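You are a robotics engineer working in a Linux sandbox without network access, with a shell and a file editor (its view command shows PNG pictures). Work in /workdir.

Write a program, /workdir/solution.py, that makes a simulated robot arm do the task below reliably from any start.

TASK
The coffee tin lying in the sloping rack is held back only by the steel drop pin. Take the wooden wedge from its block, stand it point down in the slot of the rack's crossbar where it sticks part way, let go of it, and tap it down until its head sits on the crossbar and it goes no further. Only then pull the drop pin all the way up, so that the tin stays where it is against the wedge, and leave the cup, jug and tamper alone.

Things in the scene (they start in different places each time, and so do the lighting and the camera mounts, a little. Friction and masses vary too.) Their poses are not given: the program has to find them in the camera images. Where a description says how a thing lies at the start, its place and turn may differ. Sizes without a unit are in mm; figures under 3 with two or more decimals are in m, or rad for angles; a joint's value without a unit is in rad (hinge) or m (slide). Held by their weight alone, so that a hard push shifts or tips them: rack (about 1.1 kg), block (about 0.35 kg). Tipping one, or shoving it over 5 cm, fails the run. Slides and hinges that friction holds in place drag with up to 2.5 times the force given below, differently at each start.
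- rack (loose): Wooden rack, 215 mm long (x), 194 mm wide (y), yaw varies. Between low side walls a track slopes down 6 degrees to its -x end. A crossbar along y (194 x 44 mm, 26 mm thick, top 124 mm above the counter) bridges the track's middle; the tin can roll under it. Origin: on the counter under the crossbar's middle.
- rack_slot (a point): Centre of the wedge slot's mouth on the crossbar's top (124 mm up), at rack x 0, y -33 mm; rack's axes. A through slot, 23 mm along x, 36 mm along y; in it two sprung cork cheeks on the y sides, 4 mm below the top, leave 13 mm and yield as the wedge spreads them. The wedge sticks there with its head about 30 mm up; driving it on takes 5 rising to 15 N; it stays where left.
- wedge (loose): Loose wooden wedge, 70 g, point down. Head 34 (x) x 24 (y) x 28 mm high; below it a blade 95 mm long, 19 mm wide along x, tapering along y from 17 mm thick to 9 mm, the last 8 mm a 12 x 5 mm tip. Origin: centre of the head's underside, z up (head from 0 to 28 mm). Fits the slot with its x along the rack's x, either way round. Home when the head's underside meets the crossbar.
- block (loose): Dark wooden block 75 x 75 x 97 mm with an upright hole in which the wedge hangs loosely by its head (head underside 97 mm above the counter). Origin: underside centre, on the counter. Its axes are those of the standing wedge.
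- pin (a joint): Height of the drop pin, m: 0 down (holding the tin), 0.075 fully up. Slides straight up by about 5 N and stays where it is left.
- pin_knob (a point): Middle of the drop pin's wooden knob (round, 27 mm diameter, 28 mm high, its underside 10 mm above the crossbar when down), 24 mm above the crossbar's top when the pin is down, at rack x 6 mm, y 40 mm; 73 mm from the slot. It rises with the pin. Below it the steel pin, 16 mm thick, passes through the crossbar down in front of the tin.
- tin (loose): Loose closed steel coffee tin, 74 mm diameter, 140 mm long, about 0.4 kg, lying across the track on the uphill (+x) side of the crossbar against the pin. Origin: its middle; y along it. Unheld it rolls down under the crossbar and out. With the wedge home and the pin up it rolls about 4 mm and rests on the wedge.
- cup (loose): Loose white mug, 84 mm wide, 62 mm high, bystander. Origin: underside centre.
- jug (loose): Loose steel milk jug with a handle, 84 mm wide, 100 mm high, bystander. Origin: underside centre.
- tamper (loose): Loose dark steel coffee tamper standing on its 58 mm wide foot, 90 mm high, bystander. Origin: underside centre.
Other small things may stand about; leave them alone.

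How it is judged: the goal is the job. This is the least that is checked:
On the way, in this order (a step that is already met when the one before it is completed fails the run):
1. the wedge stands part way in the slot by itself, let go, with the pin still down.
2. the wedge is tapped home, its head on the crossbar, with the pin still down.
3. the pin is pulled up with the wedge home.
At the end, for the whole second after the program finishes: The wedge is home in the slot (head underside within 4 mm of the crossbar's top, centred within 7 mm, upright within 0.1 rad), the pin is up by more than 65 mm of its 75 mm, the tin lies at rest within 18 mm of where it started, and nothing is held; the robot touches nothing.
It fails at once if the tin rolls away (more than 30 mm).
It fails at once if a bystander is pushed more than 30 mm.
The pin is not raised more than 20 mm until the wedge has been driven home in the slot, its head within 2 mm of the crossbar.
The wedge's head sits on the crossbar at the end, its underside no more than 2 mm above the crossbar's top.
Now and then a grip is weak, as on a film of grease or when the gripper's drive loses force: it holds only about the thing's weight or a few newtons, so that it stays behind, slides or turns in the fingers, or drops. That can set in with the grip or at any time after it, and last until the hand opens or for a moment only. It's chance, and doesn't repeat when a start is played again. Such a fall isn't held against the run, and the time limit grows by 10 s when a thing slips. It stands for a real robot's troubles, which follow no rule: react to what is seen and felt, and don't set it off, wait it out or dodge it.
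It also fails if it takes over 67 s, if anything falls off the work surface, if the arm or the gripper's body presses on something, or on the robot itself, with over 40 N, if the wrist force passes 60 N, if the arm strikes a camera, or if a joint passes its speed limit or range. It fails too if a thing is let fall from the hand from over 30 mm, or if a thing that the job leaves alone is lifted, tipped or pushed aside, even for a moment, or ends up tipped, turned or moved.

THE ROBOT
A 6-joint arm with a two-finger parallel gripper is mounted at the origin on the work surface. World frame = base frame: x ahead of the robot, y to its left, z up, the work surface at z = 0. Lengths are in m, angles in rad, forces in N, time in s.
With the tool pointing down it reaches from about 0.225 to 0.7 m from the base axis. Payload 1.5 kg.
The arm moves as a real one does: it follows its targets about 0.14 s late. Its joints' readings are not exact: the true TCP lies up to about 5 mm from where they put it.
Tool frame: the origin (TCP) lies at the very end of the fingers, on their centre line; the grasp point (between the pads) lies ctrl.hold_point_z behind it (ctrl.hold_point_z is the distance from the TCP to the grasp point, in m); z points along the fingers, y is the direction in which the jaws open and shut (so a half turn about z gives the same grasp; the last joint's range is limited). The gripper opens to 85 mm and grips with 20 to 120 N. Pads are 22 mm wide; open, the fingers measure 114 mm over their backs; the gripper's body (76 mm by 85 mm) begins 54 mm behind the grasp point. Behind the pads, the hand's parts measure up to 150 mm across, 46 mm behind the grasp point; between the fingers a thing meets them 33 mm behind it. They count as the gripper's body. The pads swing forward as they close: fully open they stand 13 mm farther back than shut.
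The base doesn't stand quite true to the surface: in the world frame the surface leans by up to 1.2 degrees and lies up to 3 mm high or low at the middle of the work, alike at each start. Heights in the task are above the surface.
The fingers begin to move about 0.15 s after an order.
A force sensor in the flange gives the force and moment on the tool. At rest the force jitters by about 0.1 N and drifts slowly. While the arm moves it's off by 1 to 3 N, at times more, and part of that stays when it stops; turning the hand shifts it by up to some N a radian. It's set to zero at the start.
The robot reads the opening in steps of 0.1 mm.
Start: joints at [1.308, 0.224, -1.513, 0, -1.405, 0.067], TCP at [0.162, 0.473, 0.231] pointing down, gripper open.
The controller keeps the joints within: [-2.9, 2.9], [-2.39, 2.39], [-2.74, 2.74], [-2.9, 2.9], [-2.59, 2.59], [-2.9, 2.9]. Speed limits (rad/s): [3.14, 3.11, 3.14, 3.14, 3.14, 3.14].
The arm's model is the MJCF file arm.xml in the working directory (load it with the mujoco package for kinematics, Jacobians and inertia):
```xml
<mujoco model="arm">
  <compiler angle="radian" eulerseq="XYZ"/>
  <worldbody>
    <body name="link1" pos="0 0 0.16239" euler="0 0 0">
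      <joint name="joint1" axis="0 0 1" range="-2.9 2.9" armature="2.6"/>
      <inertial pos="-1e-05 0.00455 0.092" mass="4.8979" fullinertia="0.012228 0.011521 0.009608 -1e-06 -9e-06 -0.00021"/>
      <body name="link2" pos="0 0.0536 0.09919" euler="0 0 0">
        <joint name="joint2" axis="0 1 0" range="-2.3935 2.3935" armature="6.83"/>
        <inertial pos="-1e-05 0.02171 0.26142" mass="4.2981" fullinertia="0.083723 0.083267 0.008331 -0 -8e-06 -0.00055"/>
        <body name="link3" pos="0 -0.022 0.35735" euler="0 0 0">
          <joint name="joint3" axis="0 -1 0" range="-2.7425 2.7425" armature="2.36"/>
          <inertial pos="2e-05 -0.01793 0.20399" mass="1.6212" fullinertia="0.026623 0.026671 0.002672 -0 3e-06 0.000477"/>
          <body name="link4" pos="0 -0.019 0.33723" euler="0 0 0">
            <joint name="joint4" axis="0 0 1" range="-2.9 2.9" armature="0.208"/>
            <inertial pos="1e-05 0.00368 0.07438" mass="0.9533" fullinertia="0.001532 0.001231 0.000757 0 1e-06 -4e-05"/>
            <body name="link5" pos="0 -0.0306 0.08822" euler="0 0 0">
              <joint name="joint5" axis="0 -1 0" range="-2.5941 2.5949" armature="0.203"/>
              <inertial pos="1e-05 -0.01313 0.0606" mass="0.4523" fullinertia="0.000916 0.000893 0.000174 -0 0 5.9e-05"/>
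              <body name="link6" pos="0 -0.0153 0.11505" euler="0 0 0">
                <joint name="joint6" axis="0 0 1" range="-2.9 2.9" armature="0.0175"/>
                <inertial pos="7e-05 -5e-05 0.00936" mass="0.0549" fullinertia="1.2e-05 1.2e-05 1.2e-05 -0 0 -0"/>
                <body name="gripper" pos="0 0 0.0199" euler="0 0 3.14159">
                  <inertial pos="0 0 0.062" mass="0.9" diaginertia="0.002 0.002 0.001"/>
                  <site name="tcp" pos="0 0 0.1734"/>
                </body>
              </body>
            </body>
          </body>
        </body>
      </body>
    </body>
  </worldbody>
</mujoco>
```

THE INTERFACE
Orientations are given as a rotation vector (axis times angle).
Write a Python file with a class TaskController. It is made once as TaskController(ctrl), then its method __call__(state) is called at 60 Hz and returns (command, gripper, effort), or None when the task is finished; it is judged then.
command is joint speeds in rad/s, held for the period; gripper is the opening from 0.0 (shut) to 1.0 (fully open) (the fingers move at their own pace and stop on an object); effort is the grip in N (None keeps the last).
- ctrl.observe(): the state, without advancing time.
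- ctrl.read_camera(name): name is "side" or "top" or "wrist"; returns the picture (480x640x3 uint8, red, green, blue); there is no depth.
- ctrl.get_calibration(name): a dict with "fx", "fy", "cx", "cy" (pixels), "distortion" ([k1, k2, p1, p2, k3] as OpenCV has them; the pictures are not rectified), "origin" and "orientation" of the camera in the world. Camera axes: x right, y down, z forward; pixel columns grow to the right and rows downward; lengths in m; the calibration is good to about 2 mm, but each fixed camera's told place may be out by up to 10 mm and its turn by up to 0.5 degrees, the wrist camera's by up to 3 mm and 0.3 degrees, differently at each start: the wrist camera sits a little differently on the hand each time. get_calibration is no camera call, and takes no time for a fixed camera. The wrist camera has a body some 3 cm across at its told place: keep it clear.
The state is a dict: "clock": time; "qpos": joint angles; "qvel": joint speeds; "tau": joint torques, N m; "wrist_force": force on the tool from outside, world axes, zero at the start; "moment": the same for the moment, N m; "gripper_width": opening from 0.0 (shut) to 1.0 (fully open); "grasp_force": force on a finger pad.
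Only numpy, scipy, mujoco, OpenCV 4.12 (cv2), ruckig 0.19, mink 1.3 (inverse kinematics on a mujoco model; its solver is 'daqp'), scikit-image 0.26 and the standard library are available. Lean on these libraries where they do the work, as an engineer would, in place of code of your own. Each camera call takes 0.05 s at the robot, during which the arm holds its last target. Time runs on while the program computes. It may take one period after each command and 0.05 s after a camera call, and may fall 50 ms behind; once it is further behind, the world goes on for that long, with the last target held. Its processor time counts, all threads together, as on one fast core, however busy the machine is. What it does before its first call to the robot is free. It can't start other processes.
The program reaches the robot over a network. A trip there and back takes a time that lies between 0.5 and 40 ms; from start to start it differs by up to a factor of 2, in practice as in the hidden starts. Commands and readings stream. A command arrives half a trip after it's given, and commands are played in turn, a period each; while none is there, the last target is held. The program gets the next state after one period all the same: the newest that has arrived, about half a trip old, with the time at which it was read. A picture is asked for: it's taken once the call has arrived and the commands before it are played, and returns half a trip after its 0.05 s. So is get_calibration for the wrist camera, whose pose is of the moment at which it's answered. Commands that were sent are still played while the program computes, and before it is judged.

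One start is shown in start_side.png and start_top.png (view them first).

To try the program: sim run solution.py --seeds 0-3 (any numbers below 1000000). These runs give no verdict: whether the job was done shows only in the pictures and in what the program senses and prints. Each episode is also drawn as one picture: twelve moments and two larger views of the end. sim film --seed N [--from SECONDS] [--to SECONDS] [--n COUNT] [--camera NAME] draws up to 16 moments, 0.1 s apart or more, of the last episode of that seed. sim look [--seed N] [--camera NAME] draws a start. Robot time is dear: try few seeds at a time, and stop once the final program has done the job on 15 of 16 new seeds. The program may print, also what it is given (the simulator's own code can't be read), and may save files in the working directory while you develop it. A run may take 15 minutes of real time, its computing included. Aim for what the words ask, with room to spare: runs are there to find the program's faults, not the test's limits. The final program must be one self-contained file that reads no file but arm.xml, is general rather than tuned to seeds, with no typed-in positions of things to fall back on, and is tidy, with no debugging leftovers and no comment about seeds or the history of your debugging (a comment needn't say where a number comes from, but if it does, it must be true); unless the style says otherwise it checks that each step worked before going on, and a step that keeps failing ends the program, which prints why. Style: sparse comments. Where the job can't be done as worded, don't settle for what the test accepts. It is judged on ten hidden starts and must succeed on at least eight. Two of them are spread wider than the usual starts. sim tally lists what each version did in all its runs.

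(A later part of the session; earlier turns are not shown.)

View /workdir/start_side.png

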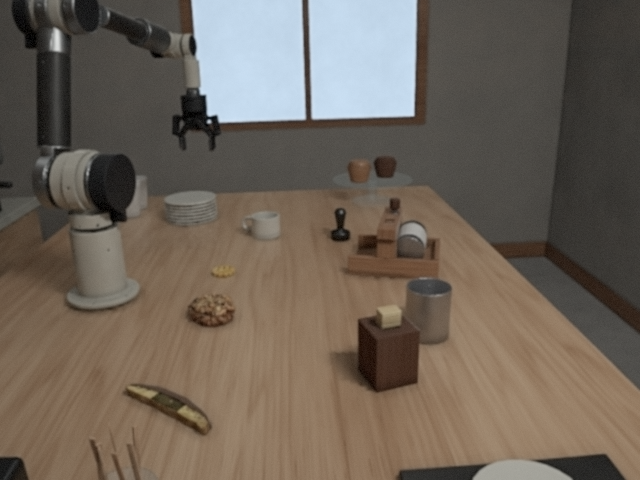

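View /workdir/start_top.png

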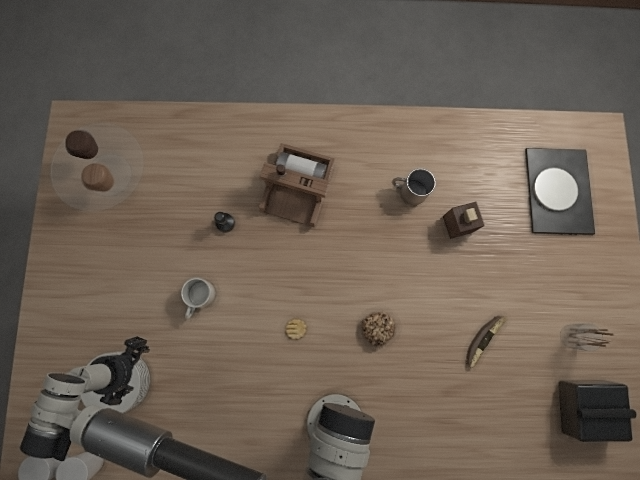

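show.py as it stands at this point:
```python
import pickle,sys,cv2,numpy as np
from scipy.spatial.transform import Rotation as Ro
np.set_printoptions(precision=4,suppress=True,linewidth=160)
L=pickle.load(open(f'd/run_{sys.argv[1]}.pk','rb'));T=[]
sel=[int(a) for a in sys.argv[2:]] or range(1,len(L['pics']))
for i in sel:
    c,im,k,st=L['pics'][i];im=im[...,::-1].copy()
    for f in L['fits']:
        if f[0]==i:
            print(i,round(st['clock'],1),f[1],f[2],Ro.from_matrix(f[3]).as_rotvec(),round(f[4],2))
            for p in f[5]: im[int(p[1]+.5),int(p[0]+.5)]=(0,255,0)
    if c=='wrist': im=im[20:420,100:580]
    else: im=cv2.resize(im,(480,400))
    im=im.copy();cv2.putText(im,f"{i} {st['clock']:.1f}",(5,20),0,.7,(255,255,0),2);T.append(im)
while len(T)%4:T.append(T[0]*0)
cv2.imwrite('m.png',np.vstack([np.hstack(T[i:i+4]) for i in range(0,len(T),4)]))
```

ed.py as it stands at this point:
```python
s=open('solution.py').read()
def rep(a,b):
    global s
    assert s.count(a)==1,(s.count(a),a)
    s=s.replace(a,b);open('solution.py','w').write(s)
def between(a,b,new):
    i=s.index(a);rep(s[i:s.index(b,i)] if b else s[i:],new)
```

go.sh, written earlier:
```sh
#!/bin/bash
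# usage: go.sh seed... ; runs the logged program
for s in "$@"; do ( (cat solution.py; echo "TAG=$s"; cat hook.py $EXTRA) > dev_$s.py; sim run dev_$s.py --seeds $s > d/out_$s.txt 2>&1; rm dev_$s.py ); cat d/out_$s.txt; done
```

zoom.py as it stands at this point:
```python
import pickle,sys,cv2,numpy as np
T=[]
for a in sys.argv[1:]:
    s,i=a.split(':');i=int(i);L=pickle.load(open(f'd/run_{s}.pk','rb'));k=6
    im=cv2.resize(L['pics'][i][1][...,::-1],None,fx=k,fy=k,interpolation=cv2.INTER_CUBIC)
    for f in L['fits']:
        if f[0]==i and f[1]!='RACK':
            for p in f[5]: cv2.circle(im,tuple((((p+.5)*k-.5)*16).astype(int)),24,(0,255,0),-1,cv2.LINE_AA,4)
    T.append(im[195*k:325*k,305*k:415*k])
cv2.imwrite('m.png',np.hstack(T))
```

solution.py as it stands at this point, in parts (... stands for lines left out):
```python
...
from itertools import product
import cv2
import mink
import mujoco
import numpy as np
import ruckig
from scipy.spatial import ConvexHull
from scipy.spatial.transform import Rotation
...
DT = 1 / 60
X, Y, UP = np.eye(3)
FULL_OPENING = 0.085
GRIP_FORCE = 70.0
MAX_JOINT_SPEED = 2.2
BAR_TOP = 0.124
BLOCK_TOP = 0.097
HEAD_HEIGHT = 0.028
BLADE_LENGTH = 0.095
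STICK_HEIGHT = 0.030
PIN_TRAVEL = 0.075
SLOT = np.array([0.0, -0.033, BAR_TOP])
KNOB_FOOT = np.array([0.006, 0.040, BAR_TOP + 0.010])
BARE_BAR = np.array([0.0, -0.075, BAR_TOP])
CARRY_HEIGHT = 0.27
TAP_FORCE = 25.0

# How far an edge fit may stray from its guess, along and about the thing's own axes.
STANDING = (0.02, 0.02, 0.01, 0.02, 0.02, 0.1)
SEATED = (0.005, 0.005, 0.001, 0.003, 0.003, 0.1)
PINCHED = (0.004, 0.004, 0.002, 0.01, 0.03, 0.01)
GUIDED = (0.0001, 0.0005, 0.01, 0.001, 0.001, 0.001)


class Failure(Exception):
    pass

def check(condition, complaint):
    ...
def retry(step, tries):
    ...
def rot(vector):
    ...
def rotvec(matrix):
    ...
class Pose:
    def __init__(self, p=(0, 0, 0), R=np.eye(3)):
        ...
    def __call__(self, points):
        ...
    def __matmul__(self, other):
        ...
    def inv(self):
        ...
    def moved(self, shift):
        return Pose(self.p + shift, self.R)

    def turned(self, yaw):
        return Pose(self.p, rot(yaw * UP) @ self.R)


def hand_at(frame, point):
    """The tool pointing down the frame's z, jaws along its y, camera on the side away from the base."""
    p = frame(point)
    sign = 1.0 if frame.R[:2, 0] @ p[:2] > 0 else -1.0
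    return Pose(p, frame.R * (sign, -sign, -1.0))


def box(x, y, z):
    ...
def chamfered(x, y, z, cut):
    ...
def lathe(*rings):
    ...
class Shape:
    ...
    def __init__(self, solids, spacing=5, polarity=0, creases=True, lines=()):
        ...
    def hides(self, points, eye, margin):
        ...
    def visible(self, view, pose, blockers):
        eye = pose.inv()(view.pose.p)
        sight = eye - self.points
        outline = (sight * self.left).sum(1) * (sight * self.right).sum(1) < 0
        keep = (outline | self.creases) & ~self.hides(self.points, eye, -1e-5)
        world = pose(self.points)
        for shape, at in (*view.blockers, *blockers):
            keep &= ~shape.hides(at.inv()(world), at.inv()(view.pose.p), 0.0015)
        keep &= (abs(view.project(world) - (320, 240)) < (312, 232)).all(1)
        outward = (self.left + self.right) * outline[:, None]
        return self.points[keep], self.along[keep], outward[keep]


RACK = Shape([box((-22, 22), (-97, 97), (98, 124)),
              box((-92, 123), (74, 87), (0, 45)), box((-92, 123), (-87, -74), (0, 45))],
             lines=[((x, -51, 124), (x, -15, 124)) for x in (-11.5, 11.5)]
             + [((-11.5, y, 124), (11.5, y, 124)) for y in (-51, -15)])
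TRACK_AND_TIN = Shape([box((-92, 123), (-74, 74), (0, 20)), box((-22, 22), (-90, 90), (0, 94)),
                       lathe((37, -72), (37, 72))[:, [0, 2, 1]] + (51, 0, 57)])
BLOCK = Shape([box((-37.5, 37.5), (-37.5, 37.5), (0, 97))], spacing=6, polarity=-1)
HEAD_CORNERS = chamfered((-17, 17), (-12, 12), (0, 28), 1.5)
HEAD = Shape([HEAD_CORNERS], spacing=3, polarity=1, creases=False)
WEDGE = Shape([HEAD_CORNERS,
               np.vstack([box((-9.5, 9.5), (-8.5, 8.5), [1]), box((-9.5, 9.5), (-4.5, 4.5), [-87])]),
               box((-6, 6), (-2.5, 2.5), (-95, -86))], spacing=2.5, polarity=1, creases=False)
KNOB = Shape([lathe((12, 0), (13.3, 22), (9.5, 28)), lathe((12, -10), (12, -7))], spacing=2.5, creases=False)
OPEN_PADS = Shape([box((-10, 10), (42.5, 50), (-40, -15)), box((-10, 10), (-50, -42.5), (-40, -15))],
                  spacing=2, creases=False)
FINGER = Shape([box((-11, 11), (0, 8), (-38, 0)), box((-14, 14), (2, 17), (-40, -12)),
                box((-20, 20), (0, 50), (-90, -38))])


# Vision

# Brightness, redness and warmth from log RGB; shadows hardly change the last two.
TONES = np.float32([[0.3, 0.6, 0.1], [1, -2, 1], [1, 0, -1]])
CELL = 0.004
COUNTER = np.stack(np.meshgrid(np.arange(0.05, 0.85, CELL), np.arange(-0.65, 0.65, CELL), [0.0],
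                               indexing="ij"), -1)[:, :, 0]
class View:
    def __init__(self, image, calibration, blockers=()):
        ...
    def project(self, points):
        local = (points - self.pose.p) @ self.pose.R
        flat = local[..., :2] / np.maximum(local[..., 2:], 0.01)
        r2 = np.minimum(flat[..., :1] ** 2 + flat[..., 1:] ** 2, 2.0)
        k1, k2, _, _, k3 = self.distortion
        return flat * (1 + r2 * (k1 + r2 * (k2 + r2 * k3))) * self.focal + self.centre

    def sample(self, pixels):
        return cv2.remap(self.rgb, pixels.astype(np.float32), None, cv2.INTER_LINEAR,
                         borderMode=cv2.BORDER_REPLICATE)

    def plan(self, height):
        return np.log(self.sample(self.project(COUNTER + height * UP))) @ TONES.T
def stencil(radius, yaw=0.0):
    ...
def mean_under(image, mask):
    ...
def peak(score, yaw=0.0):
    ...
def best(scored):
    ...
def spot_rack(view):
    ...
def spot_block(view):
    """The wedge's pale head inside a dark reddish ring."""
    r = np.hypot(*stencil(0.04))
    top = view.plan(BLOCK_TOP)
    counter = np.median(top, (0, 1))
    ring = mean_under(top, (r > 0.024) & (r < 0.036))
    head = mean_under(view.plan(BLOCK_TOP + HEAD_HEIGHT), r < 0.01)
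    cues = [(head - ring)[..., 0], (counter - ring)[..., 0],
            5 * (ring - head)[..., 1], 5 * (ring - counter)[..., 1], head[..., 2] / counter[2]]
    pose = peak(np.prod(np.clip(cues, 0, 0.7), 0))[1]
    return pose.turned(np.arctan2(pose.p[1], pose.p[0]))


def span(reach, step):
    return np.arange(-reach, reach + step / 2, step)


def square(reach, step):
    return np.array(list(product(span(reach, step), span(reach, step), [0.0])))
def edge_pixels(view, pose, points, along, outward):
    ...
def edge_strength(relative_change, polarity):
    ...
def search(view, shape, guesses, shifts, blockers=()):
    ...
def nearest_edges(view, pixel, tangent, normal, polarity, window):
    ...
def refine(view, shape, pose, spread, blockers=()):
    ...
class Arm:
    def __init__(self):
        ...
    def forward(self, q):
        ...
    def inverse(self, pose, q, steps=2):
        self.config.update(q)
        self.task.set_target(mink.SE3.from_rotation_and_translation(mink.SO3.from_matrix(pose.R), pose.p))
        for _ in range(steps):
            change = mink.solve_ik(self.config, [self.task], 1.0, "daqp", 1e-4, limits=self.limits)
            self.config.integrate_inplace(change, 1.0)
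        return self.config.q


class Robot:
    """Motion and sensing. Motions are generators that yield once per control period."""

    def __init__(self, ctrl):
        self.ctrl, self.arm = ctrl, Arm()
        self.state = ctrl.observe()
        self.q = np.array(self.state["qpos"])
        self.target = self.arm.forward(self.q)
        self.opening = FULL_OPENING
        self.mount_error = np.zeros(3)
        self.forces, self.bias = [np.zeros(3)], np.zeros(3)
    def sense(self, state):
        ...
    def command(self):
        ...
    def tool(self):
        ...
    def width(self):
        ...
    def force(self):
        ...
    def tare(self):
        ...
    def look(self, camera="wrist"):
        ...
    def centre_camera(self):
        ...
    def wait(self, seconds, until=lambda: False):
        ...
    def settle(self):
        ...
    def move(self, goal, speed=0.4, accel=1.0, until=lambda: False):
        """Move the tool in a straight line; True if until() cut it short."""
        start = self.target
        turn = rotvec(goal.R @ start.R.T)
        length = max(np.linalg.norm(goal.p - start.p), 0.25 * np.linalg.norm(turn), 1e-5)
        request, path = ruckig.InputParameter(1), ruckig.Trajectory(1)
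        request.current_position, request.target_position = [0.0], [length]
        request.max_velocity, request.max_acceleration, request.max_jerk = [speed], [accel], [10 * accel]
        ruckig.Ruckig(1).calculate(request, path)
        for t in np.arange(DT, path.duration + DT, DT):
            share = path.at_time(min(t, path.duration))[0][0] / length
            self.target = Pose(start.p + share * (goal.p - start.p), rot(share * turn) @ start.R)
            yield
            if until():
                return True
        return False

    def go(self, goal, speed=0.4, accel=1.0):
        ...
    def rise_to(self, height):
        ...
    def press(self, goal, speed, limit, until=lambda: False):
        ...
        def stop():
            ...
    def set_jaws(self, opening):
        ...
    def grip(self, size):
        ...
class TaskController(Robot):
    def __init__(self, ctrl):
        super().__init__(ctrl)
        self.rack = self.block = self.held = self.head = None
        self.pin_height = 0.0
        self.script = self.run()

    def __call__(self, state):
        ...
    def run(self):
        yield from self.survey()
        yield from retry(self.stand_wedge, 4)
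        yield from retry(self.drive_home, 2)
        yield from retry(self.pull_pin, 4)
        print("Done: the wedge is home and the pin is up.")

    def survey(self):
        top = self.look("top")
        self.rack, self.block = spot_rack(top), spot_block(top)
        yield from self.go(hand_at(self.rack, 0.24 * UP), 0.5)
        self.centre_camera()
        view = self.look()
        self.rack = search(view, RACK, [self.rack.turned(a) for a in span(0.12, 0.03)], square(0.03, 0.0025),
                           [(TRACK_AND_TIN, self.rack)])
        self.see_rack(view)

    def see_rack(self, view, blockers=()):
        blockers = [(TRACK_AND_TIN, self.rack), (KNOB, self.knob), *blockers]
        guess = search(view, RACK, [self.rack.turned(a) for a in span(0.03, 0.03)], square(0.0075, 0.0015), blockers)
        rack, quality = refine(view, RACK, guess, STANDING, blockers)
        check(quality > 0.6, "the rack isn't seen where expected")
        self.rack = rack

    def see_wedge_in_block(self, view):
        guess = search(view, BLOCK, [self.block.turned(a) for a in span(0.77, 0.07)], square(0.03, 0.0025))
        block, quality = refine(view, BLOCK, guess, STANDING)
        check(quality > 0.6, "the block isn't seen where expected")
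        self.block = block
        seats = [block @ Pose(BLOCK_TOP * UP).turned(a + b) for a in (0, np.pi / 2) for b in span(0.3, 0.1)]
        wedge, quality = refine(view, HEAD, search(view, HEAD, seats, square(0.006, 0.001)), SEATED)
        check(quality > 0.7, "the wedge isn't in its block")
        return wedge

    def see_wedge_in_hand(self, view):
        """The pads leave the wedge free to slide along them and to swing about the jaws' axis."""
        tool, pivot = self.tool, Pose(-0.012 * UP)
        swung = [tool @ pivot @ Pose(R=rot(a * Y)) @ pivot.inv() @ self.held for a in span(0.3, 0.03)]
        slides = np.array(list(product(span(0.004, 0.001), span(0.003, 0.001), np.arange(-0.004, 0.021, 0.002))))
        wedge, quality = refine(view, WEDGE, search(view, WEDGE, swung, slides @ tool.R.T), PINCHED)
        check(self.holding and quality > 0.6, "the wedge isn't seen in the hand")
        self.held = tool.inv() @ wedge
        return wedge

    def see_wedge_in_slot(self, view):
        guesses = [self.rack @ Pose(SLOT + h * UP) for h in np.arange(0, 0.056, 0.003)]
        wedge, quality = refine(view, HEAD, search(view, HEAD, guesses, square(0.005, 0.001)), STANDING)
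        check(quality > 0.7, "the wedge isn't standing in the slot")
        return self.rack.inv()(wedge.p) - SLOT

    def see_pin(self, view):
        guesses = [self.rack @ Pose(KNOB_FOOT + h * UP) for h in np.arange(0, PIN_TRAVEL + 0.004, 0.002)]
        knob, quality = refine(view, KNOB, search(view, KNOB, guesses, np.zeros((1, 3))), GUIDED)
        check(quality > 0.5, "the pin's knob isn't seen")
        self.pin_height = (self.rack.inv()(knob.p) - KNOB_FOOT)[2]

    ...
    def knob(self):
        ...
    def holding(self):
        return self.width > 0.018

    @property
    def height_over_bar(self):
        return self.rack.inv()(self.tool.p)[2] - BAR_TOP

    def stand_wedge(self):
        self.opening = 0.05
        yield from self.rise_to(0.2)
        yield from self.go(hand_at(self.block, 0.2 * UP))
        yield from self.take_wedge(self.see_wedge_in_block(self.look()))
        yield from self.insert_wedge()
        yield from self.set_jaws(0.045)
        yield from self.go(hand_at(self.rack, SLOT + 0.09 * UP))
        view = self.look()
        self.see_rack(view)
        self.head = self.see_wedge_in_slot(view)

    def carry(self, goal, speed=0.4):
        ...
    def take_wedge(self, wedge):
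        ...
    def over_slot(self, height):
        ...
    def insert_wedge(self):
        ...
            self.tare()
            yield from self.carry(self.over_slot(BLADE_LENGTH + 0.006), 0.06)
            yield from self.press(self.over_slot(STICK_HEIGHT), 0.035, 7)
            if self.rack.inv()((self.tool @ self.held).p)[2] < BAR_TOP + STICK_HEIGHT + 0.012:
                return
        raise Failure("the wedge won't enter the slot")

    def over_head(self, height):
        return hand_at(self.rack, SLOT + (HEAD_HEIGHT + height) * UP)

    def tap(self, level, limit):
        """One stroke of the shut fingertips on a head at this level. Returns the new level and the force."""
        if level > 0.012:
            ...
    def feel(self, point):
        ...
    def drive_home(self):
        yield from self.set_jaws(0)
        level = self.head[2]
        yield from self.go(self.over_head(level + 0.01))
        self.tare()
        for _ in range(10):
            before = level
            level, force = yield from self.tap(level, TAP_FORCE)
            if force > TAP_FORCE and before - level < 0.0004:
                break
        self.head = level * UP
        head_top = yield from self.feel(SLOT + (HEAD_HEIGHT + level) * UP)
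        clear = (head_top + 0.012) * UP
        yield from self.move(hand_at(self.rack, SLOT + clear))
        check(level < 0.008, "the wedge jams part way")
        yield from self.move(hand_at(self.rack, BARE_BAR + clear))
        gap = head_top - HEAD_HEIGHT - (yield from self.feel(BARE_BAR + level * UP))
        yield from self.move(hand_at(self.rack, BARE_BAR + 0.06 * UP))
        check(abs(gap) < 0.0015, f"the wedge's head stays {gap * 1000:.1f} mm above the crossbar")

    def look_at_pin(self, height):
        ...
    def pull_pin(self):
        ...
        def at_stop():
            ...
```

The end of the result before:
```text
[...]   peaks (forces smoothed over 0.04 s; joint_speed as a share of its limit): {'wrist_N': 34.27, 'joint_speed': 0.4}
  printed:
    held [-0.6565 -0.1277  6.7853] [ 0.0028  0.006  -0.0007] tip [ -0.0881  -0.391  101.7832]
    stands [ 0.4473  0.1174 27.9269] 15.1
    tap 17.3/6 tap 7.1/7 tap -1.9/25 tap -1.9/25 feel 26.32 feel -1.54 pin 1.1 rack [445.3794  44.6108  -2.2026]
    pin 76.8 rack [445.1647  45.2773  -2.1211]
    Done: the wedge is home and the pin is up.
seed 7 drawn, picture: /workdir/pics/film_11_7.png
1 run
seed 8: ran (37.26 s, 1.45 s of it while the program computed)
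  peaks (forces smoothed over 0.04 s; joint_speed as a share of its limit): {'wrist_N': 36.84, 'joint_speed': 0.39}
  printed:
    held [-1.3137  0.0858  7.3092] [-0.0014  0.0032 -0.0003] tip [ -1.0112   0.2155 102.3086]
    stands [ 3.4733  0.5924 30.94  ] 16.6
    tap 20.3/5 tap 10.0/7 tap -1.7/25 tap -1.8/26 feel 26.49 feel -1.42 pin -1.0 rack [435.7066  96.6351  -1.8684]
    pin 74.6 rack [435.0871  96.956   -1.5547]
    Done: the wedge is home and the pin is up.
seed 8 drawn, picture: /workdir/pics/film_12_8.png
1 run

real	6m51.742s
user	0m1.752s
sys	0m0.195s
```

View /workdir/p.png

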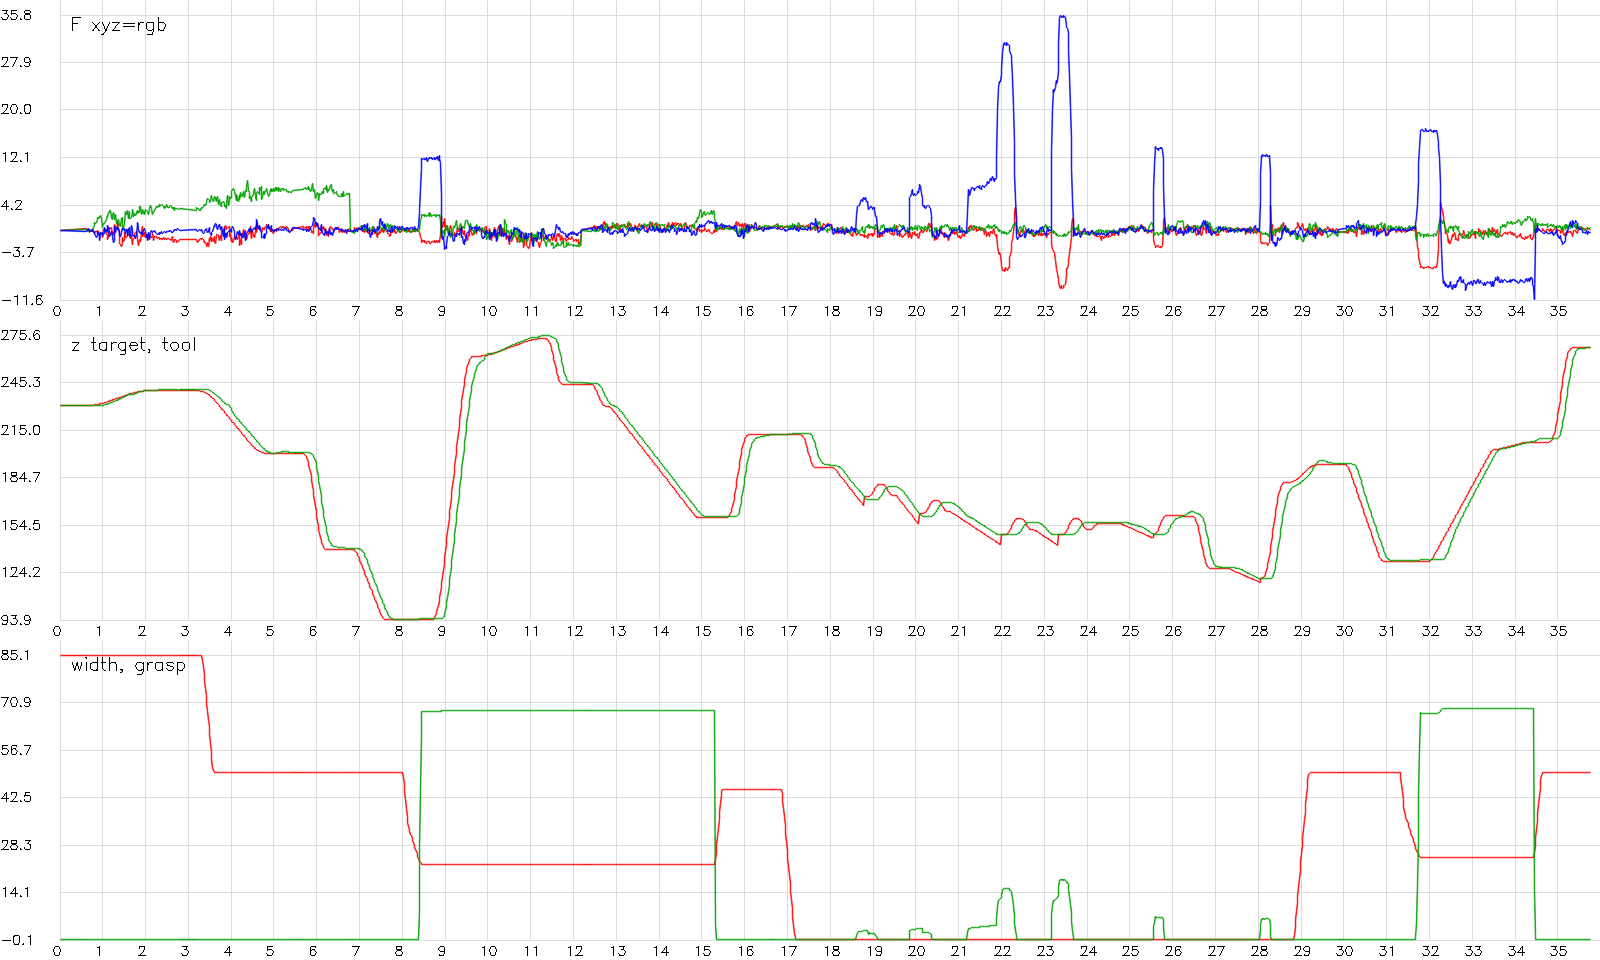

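```bash
cd /workdir; python show.py 8
```

View /workdir/m.png

View /workdir/pics/film_12_8.png

```text
1 2.8 OPEN_PADS [0.4374 0.0926 0.2413] [-3.1243 -0.3261 -0.0021] 0.98
2 2.8 RACK [ 0.436   0.0966 -0.0015] [0.0072 0.0181 0.1683] 0.92
3 5.5 BLOCK [ 0.4207 -0.386  -0.0084] [ 0.0064  0.0144 -0.5921] 0.97
3 5.5 HEAD [ 0.4219 -0.3872  0.0888] [ 0.0064  0.0144 -0.5989] 1.0
4 6.8 HEAD [ 0.4216 -0.3869  0.089 ] [ 0.0063  0.0143 -0.5905] 0.96
5 12.2 WEDGE [0.4452 0.0624 0.2377] [0.0059 0.0133 0.1688] 0.97
5 12.2 RACK [ 0.4362  0.0969 -0.0016] [0.0109 0.0184 0.1665] 0.92
6 16.6 RACK [ 0.4363  0.0967 -0.0014] [0.0107 0.0189 0.1661] 0.84
6 16.6 HEAD [0.4481 0.0639 0.153 ] [0.0155 0.0148 0.1759] 0.87
7 29.9 RACK [ 0.4357  0.0966 -0.0019] [0.0083 0.0174 0.1673] 0.89
7 29.9 KNOB [0.4373 0.1363 0.1314] [0.0083 0.0174 0.1673] 0.78
8 35.8 RACK [ 0.4351  0.097  -0.0016] [0.0044 0.0193 0.1689] 0.9
8 35.8 KNOB [0.4384 0.1368 0.2071] [0.0044 0.0193 0.1689] 0.89
```

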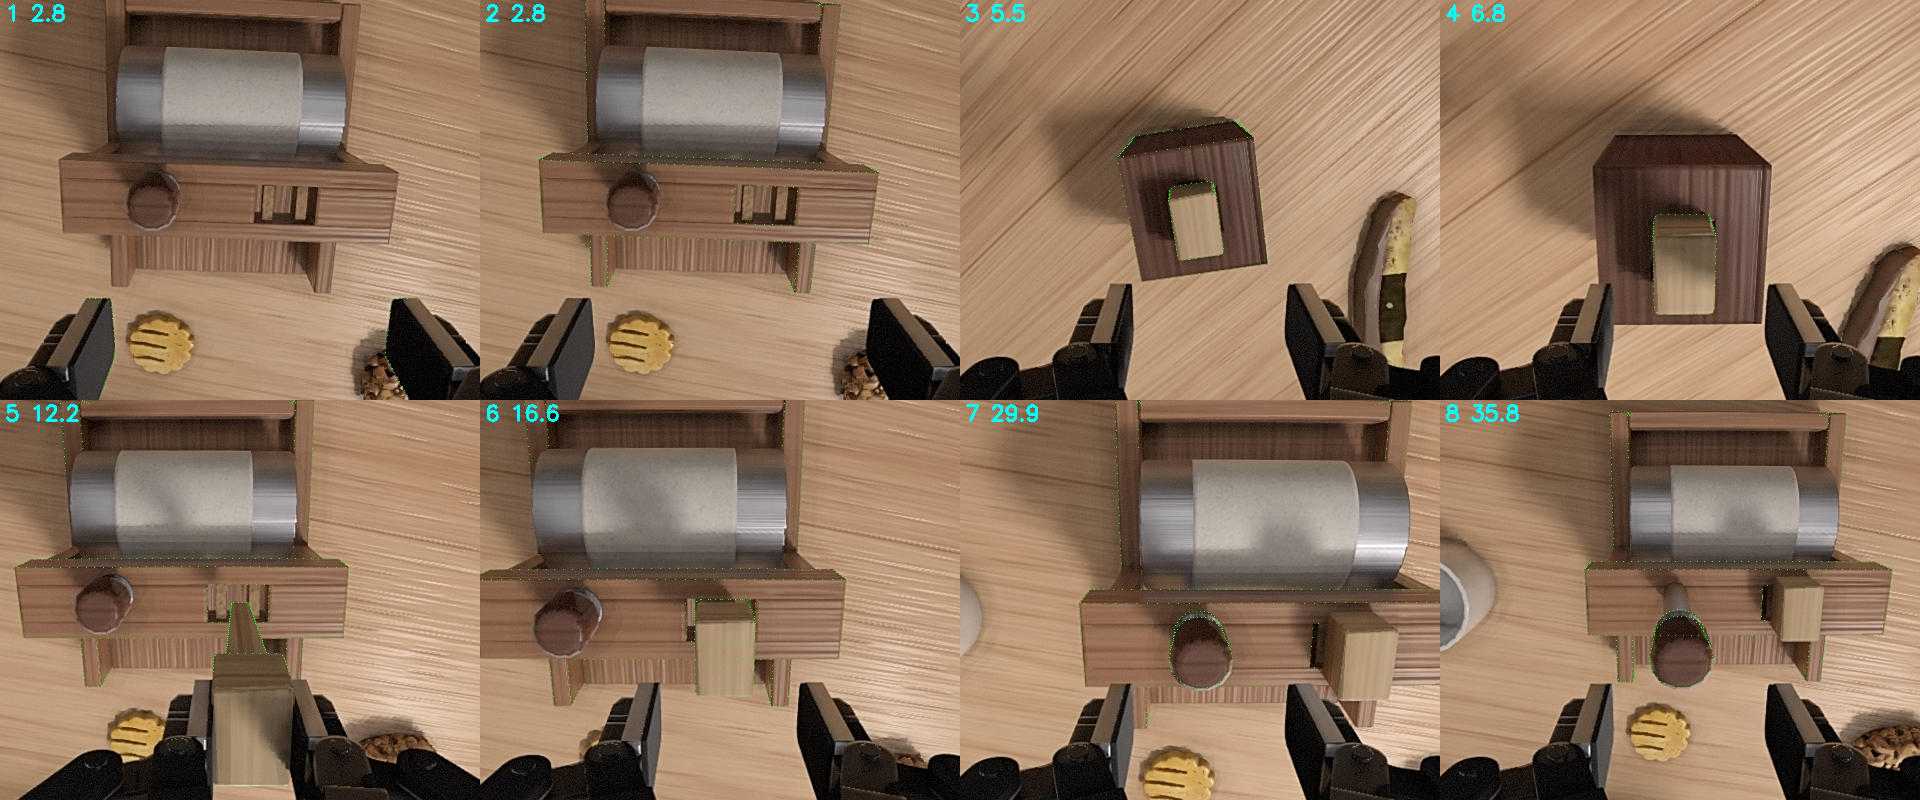

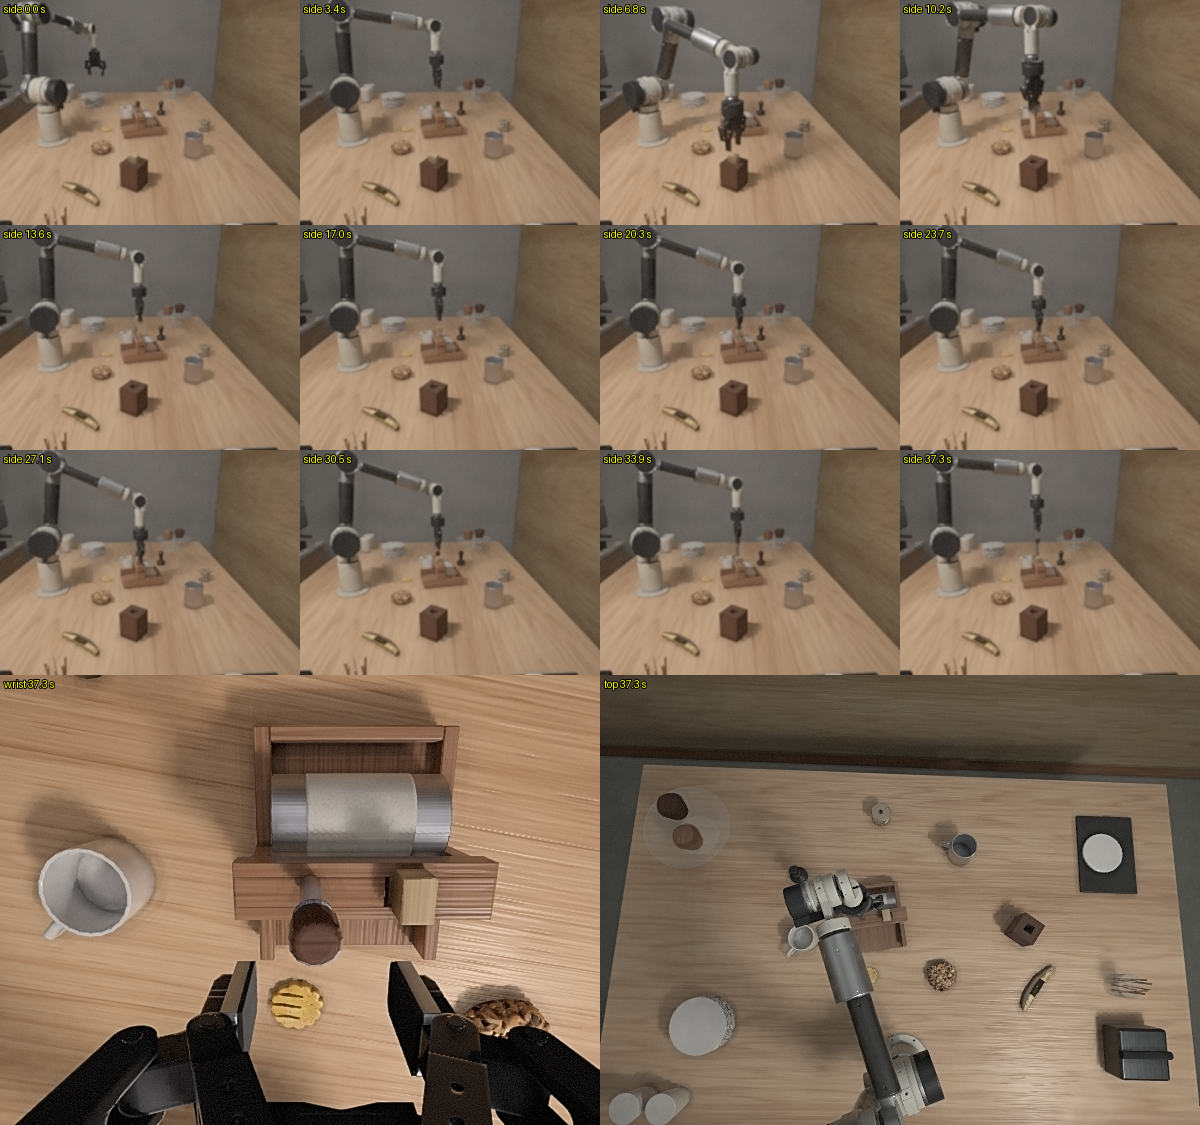

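```bash
cd /workdir; cp solution.py v_simple.py; python - <<'E'
from ed import rep,between
rep('PINCHED = (0.004, 0.004, 0.002, 0.01, 0.03, 0.01)','PINCHED = (0.004, 0.004, 0.002, 0.03, 0.03, 0.01)\nLYING = (0.004, 0.004, 0.004, 0.03, 0.03, 0.01)')
rep('''box((-20, 20), (0, 50), (-90, -38))])
''','''box((-20, 20), (0, 50), (-90, -38))])
HAND = Shape([box((-14, 14), (-45, 45), (-60, 0)), box((-20, 20), (-72, 72), (-100, -55)),
              box((-42, 42), (-45, 45), (-330, -72)), box((40, 96), (-31, 9), (-163, -123))], spacing=10)
''')
rep('''def span(reach''','''def spot_fallen_wedge(view):
    """A yellowish head and blade on a redder ground; the pose's x points from head to tip."""
    counter = np.median(np.log(view.rgb[:280:4, ::4]) @ TONES.T, (0, 1))
    _, red, warm = cv2.split(view.plan(0.012) - counter)
    pale = np.clip(-red / 0.06, -0.3, 1) * (abs(warm) < 0.2) * view.shows(COUNTER)
    found = []
    for yaw in np.radians(np.arange(-180, 180, 8)):
        x, y = stencil(0.12, yaw)
        head, blade = (abs(x + 0.014) < 0.014) & (abs(y) < 0.014), (abs(x - 0.044) < 0.044) & (abs(y) < 0.007)
        rim = (abs(x - 0.033) < 0.075) & (abs(y) < 0.028) & ~head & ~blade
        found.append(peak(np.minimum(mean_under(pale, head), mean_under(pale, blade)) - mean_under(pale, rim), yaw))
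    return best(found)[1]


def obstacle_heights(view, rack):
    """Whatever isn't the counter's colour is taken to be as tall as the jug."""
    taken = np.zeros(COUNTER.shape[:2], np.uint8)
    for height in (0.03, 0.1):
        plan = cv2.blur(view.plan(height), (3, 3))
        taken |= (abs(plan - np.median(plan, (0, 1))) > (1.0, 0.04, 0.12)).any(-1)
    taken = cv2.dilate(cv2.erode(taken, np.ones((3, 3))), np.ones((5, 5)))
    bar = (abs(rack.inv()(COUNTER)[..., :2]) < (0.032, 0.107)).all(-1)
    return np.select([bar, taken > 0], [0.17, 0.1], -1.0)


def span(reach''')
rep('''    def sample(self''','''    def shows(self, points):
        return (abs(self.project(points) - (320, 240)) < (312, 232)).all(-1)

    def sample(self''')
rep("(abs(view.project(world) - (320, 240)) < (312, 232)).all(1)","view.shows(world)")
rep('''def hand_at(''','''def blend(start, goal, share):
    return Pose(start.p + share * (goal.p - start.p), rot(share * rotvec(goal.R @ start.R.T)) @ start.R)


def angle_between(a, b):
    return np.linalg.norm(rotvec(a.R @ b.R.T))


def hand_at(''')
rep('''        turn = rotvec(goal.R @ start.R.T)
''','')
rep("0.25 * np.linalg.norm(turn)","0.25 * angle_between(start, goal)")
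between("            share = path.at","            yield\n","            self.target = blend(start, goal, path.at_time(min(t, path.duration))[0][0] / length)\n")
rep('''        return self.config.q
''','''        return self.config.q

    def can_follow(self, poses, q):
        for goal in poses:
            start = self.forward(q)
            for share in np.linspace(0.125, 1, 8):
                q = self.inverse(blend(start, goal, share), q, 3)
                if abs(q[4]) < 0.25:
                    return False
            reached = self.forward(q)
            if np.linalg.norm(reached.p - goal.p) > 0.001 or angle_between(reached, goal) > 0.01:
                return False
        return True
''')
rep("self.rack = self.block = self.held = self.head = None\n        self.pin_height = 0.0","self.overview = self.rack = self.block = self.held = None\n        self.head_height = self.pin_height = 0.0")
rep("retry(self.stand_wedge, 4)","retry(self.stand_wedge, 5)")
rep('''        top = self.look("top")
        self.rack, self.block = spot_rack(top), spot_block(top)
''','''        self.overview = self.look("top")
        self.rack, self.block = spot_rack(self.overview), spot_block(self.overview)
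''')
between("    def see_wedge_in_block","    def see_wedge_in_hand",'''    def see_block(self, view, blockers=()):
        guess = search(view, BLOCK, [self.block], square(0.009, 0.0015), blockers)
        block, quality = refine(view, BLOCK, guess, STANDING, blockers)
        check(quality > 0.6, "the block isn't seen where expected")
        self.block = block

    def see_fallen_wedge(self, view, spot):
        """It rests on the head's lower edge and the blade's end, either side up."""
        found = []
        for roll, height in ((0, 0.017), (np.pi / 2, 0.012)):
            lying = Pose((height + self.block.p[2]) * UP, rot((0.085 - np.pi / 2) * Y)) @ Pose().turned(roll)
            guess = search(view, WEDGE, [spot.turned(a) @ lying for a in span(0.16, 0.04)], square(0.012, 0.0015))
            found.append(refine(view, WEDGE, guess, LYING)[::-1])
        quality, wedge = best(found)
        check(quality > 0.7, "the wedge is neither in its block, nor in the slot, nor flat on the counter")
        return wedge

''')
between("    def see_wedge_in_slot","    def see_pin","")
rep("        return self.width > 0.018","        return self.opening == 0 and self.width > 0.018")
between("    def stand_wedge","    def over_head",'''    def look_in_block(self):
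        self.opening = 0.05
        yield from self.rise_to(0.2)
        yield from self.go(hand_at(facing_out(self.block.p), 0.2 * UP))
        view = self.look()
        self.block = search(view, BLOCK, [self.block.turned(a) for a in span(0.77, 0.07)], square(0.03, 0.0025))
        self.see_block(view)
        seats = [self.block @ Pose(BLOCK_TOP * UP).turned(a) for a in np.linspace(0, np.pi, 24, endpoint=False)]
        wedge, quality = refine(view, HEAD, search(view, HEAD, seats, square(0.006, 0.001)), SEATED)
        return wedge if quality > 0.7 and is_pale(view, wedge) else None

    def look_in_slot(self):
        yield from self.set_jaws(0.045)
        yield from self.rise_to(self.rack(SLOT)[2] + 0.08)
        yield from self.go(hand_at(self.rack, SLOT + 0.095 * UP))
        view = self.look()
        self.see_rack(view)
        guesses = [self.rack @ Pose(SLOT + h * UP) for h in np.arange(0, 0.056, 0.003)]
        wedge, quality = refine(view, HEAD, search(view, HEAD, guesses, square(0.01, 0.001)), STANDING)
        self.head_height = self.rack.inv()(wedge.p)[2] - BAR_TOP
        return quality > 0.6 and is_pale(view, wedge)

    def stand_wedge(self):
        if not self.holding:
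            lost_over_slot = self.held and np.linalg.norm((self.tool.p - self.rack(SLOT))[:2]) < 0.05
            if lost_over_slot and (yield from self.look_in_slot()):
                return
            wedge = (yield from self.look_in_block()) or (yield from self.rescue_wedge())
            check(wedge, "the wedge isn't in its block")
            yield from self.take_wedge(wedge)
        yield from self.insert(lambda: self.rack @ Pose(SLOT), self.see_rack, STICK_HEIGHT)
        check((yield from self.look_in_slot()), "the wedge isn't standing in the slot")

    def carry(self, goal, speed=0.35):
        dropped = yield from self.move(goal, speed, until=lambda: not self.holding)
        check(not dropped, "the wedge slipped out of the hand")

    def grasp_wedge(self, grasp, size):
        self.tare()
        blocked = yield from self.press(grasp, 0.07, 8)
        check(not blocked, "the fingers met something on the way to the wedge")
        yield from self.grip(size)
        check(self.holding, "the fingers missed the wedge")

    def take_wedge(self, wedge):
        yield from self.go(hand_at(wedge, 0.05 * UP))
        wedge, quality = refine(self.look(), HEAD, wedge, SEATED)
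        check(quality > 0.6, "the wedge's head isn't seen under the hand")
        grasp = hand_at(wedge, 0.005 * UP)
        yield from self.grasp_wedge(grasp, 0.024)
        self.held = as_gripped = Pose(0.005 * UP, rot(np.pi * X))
        yield from self.carry(hand_at(wedge, (BLADE_LENGTH + 0.02) * UP), 0.25)
        yield from self.settle()
        self.see_wedge_in_hand(self.look())
        tip = -BLADE_LENGTH * UP
        if np.linalg.norm(self.held(tip) - as_gripped(tip)) > 0.009 or self.state["grasp_force"] < GRIP_FORCE / 3:
            yield from self.put_back(grasp @ as_gripped)
            raise Failure("the grip on the wedge is weak")

    def put_back(self, seat):
        hole = Pose(BLOCK_TOP * UP, self.block.R.T @ seat.R)
        yield from self.insert(lambda: self.block @ hole, self.see_block, 0.002)
        yield from self.set_jaws(0.055)

    def insert(self, mouth, see_fixture, head_height):
        """Lower the blade into an opening. One picture gives both their poses, so camera errors cancel."""
        def over(height):
            return mouth() @ Pose(height * UP) @ self.held.inv()

        if np.linalg.norm((over(0).p - self.target.p)[:2]) > 0.03:
            high = over(CARRY_HEIGHT - mouth().p[2])
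            yield from self.carry(self.target.moved((high.p - self.target.p) * UP))
            yield from self.carry(high)
        for _ in range(4):
            yield from self.carry(over(BLADE_LENGTH + 0.022))
            yield from self.settle()
            view = self.look()
            see_fixture(view, [(WEDGE, self.see_wedge_in_hand(view))])
            if angle_between(over(0), self.target) > 0.06:
                continue
            self.tare()
            yield from self.carry(over(BLADE_LENGTH + 0.006), 0.06)
            yield from self.press(over(head_height), 0.035, 7, lambda: not self.holding)
            if not self.holding or (mouth().inv() @ self.tool @ self.held).p[2] < head_height + 0.012:
                return
        raise Failure("the wedge won't go in")

    def rescue_wedge(self):
        """Pick the fallen wedge off the counter with a leaning hand and hang it back in its block."""
        self.opening = FULL_OPENING
        between = facing_out((self.block.p + self.rack(SLOT)) * (0.5, 0.5, 0))
        yield from self.go(hand_at(between, (0.02, 0, 0.31)))
        spot = spot_fallen_wedge(self.look())
        above = hand_at(facing_out(spot.p), 0.2 * UP)
        check(self.arm.can_follow([above], self.q), "the wedge isn't seen within reach")
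        yield from self.go(above)
        wedge = self.see_fallen_wedge(self.look(), spot)
        upright = hand_at(between, CARRY_HEIGHT * UP)
        grasp, seat = self.plan_rescue(wedge, upright)
        self.opening = 0.055
        yield from self.move(grasp.moved(0.2 * UP))
        yield from self.go(grasp.moved(0.04 * UP), 0.25)
        self.held = grasp.inv() @ wedge
        yield from self.grasp_wedge(grasp, abs(self.held.R[1]) @ (0.034, 0.024, 0))
        yield from self.carry(grasp.moved(0.24 * UP))
        yield from self.carry(upright)
        yield from self.put_back(seat)
        return (yield from self.look_in_block())

    def plan_rescue(self, wedge, via):
        self.overview.pose = self.overview.pose.moved((self.block.p - spot_block(self.overview).p) * (1, 1, 0))
        heights = obstacle_heights(self.overview, self.rack)

        def clear(tool):
            points = tool(HAND.points)
            cells = np.round((points - COUNTER[0, 0])[:, :2] / CELL).astype(int)
            below = heights.flat[np.ravel_multi_index(cells.T, heights.shape, mode="clip")]
            return (points[:, 2] - self.block.p[2] > below).all()

        pointing = Pose(wedge(HEAD_HEIGHT / 2 * UP)).turned(np.arctan2(-wedge.R[1, 2], -wedge.R[0, 2]))
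        for lean in (0.8, 0.65, 0.5):
            grasp = pointing @ Pose(R=rot(-lean * Y) @ rot(np.pi * X))
            if clear(grasp) and self.arm.can_follow([grasp.moved(0.24 * UP), grasp], self.q):
                for quarter in range(4):
                    seat = self.block @ Pose(BLOCK_TOP * UP).turned(quarter * np.pi / 2)
                    tool = seat @ wedge.inv() @ grasp
                    if clear(tool.moved(0.015 * UP)) and self.arm.can_follow([via, tool.moved(0.18 * UP), tool], self.q):
                        return grasp, seat
        raise Failure("the hand can't get at the fallen wedge")

''')
rep("level = self.head[2]","level = self.head_height")
rep("self.head = level * UP","self.head_height = level")
rep('''def hand_at(''','''def facing_out(point):
    return Pose(point).turned(np.arctan2(point[1], point[0]))


def hand_at(''')
rep('''    pose = peak(np.prod(np.clip(cues, 0, 0.7), 0))[1]
    return pose.turned(np.arctan2(pose.p[1], pose.p[0]))
''','''    return peak(np.prod(np.clip(cues, 0, 0.7), 0))[1]
''')
rep('''

# Robot
''','''

def is_pale(view, wedge):
    """Whether the head's top is less red than what surrounds it, as it is on the block and on the rack."""
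    def redness(points):
        return np.median(np.log(view.sample(view.project(wedge(points + HEAD_HEIGHT * UP))[None])) @ TONES[1])

    return redness(square(0.008, 0.002)) < redness(lathe((0.024, 0))) - 0.03


# Robot
''')
h=open('hook.py').read()
i=h.index("    def see_wedge_in_slot");j=h.index("    def see_pin")
h=h[:i]+'''    def look_in_slot(s):
        w=yield from super().look_in_slot();print('stands',w,round(s.head_height*1e3,1),round(s.state['clock'],1));return w
'''+h[j:]
open('hook.py','w').write(h)
E
cat > t8.py <<'E'
from solution import *
import pickle,glob
def pale(view,wedge):
    def redness(points):
        return np.median((np.log(view.sample(view.project(wedge(points + HEAD_HEIGHT * UP))[None])) @ TONES.T)[0],0)
    return (redness(square(0.008, 0.002)) - redness(lathe((0.024, 0))))[:2].round(3)
for s in (0,1,2,6,7,8):
    D=pickle.load(open(f'd/run_{s}.pk','rb'))
    print(s,[pale(View(*D['pics'][f[0]][1:3]),Pose(f[2],f[3])) for f in D['fits'] if f[1]=='HEAD'])
    f=[f for f in D['fits'] if f[1]=='RACK'][0];v=View(*D['pics'][f[0]][1:3]);r=Pose(f[2],f[3])
    w,q=refine(v,HEAD,search(v,HEAD,[r@Pose(SLOT+h*UP) for h in np.arange(0,.056,.003)],square(.01,.001)),STANDING);print('  empty slot',q,pale(v,w))
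E
python t8.py
cat > inj_drop.py <<'E'

_T2=TaskController
class TaskController(_T2):
    fired=None
    def command(s):
        v,g,e=super().command();t=s.state['clock']
        if s.fired is None and s.held and s.holding and np.linalg.norm((s.tool.p-s.block.p)[:2])>0.02: s.fired=t
        if s.fired and t<s.fired+.25: g=.4
        return v,g,e
    def rescue_wedge(s):
        try: w=yield from super().rescue_wedge();print('rescued',w is not None,s.state['clock'])
        except Failure as f: print('FAILED',f)
        raise RuntimeError('end of test')
E
EXTRA=inj_drop.py ./go.sh 8 | grep -v '^      '; python show.py 8
```

View /workdir/m.png

```text
0 [array([ 0.767, -0.202], dtype=float32), array([ 0.322, -0.12 ], dtype=float32)]
  empty slot 0.6481481481481481 [ 0.013 -0.016]
1 [array([ 0.654, -0.18 ], dtype=float32), array([ 0.582, -0.2  ], dtype=float32), array([ 0.354, -0.172], dtype=float32)]
  empty slot 0.6296296296296297 [0.02  0.002]
2 [array([ 0.908, -0.223], dtype=float32), array([ 0.817, -0.215], dtype=float32), array([ 0.273, -0.079], dtype=float32)]
  empty slot 0.5 [-0.035  0.012]
6 [array([ 0.529, -0.127], dtype=float32), array([ 0.405, -0.109], dtype=float32), array([-0.033, -0.054], dtype=float32)]
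  empty slot 0.5555555555555556 [-0.024 -0.023]
7 [array([ 0.958, -0.18 ], dtype=float32), array([ 0.798, -0.172], dtype=float32), array([ 0.49 , -0.063], dtype=float32)]
  empty slot 0.7222222222222222 [0.186 0.006]
8 [array([ 0.805, -0.242], dtype=float32), array([ 0.574, -0.225], dtype=float32), array([ 0.224, -0.111], dtype=float32)]
  empty slot 0.5925925925925926 [-0.029 -0.006]
seed 8: ran (18.33 s, 1.91 s of it while the program computed)
  peaks (forces smoothed over 0.04 s; joint_speed as a share of its limit): {'wrist_N': 11.86, 'joint_speed': 0.39}
  printed:
    held [-1.1694  0.0132  6.9629] [-0.0025  0.0132  0.0003] tip [  0.0822   0.2465 101.9544]
    Trying again: the wedge slipped out of the hand
    FAILED the hand can't get at the fallen wedge
    Traceback (most recent call last):
    RuntimeError: end of test
seed 8 drawn, picture: /workdir/pics/film_13_8.png
1 run
1 2.7 OPEN_PADS [0.4375 0.0927 0.2414] [-3.1243 -0.3255 -0.0022] 0.96
2 2.7 RACK [ 0.436   0.0966 -0.0014] [0.0072 0.0182 0.1683] 0.92
3 5.3 BLOCK [ 0.4207 -0.3861 -0.0085] [ 0.0062  0.0143 -0.5922] 0.99
3 5.3 HEAD [ 0.4218 -0.3872  0.0887] [ 0.0062  0.0143 -0.5989] 1.0
4 6.7 HEAD [ 0.4216 -0.387   0.089 ] [ 0.0061  0.0143 -0.5902] 0.96
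5 9.9 WEDGE [ 0.4219 -0.3875  0.1969] [-0.0004  0.002  -0.5905] 1.0
6 13.3 BLOCK [ 0.4193 -0.3852 -0.0083] [ 0.0076  0.0145 -0.5922] 1.0
6 13.3 HEAD [ 0.4141 -0.3811  0.0887] [ 0.019  -0.0084  2.4065] 0.8
8 16.8 WEDGE [ 0.4144 -0.1534  0.0108] [-0.9563 -1.2593 -1.0385] 0.7
8 16.8 WEDGE [ 0.4119 -0.1538  0.0044] [-1.4685 -0.1776  0.194 ] 0.75
```

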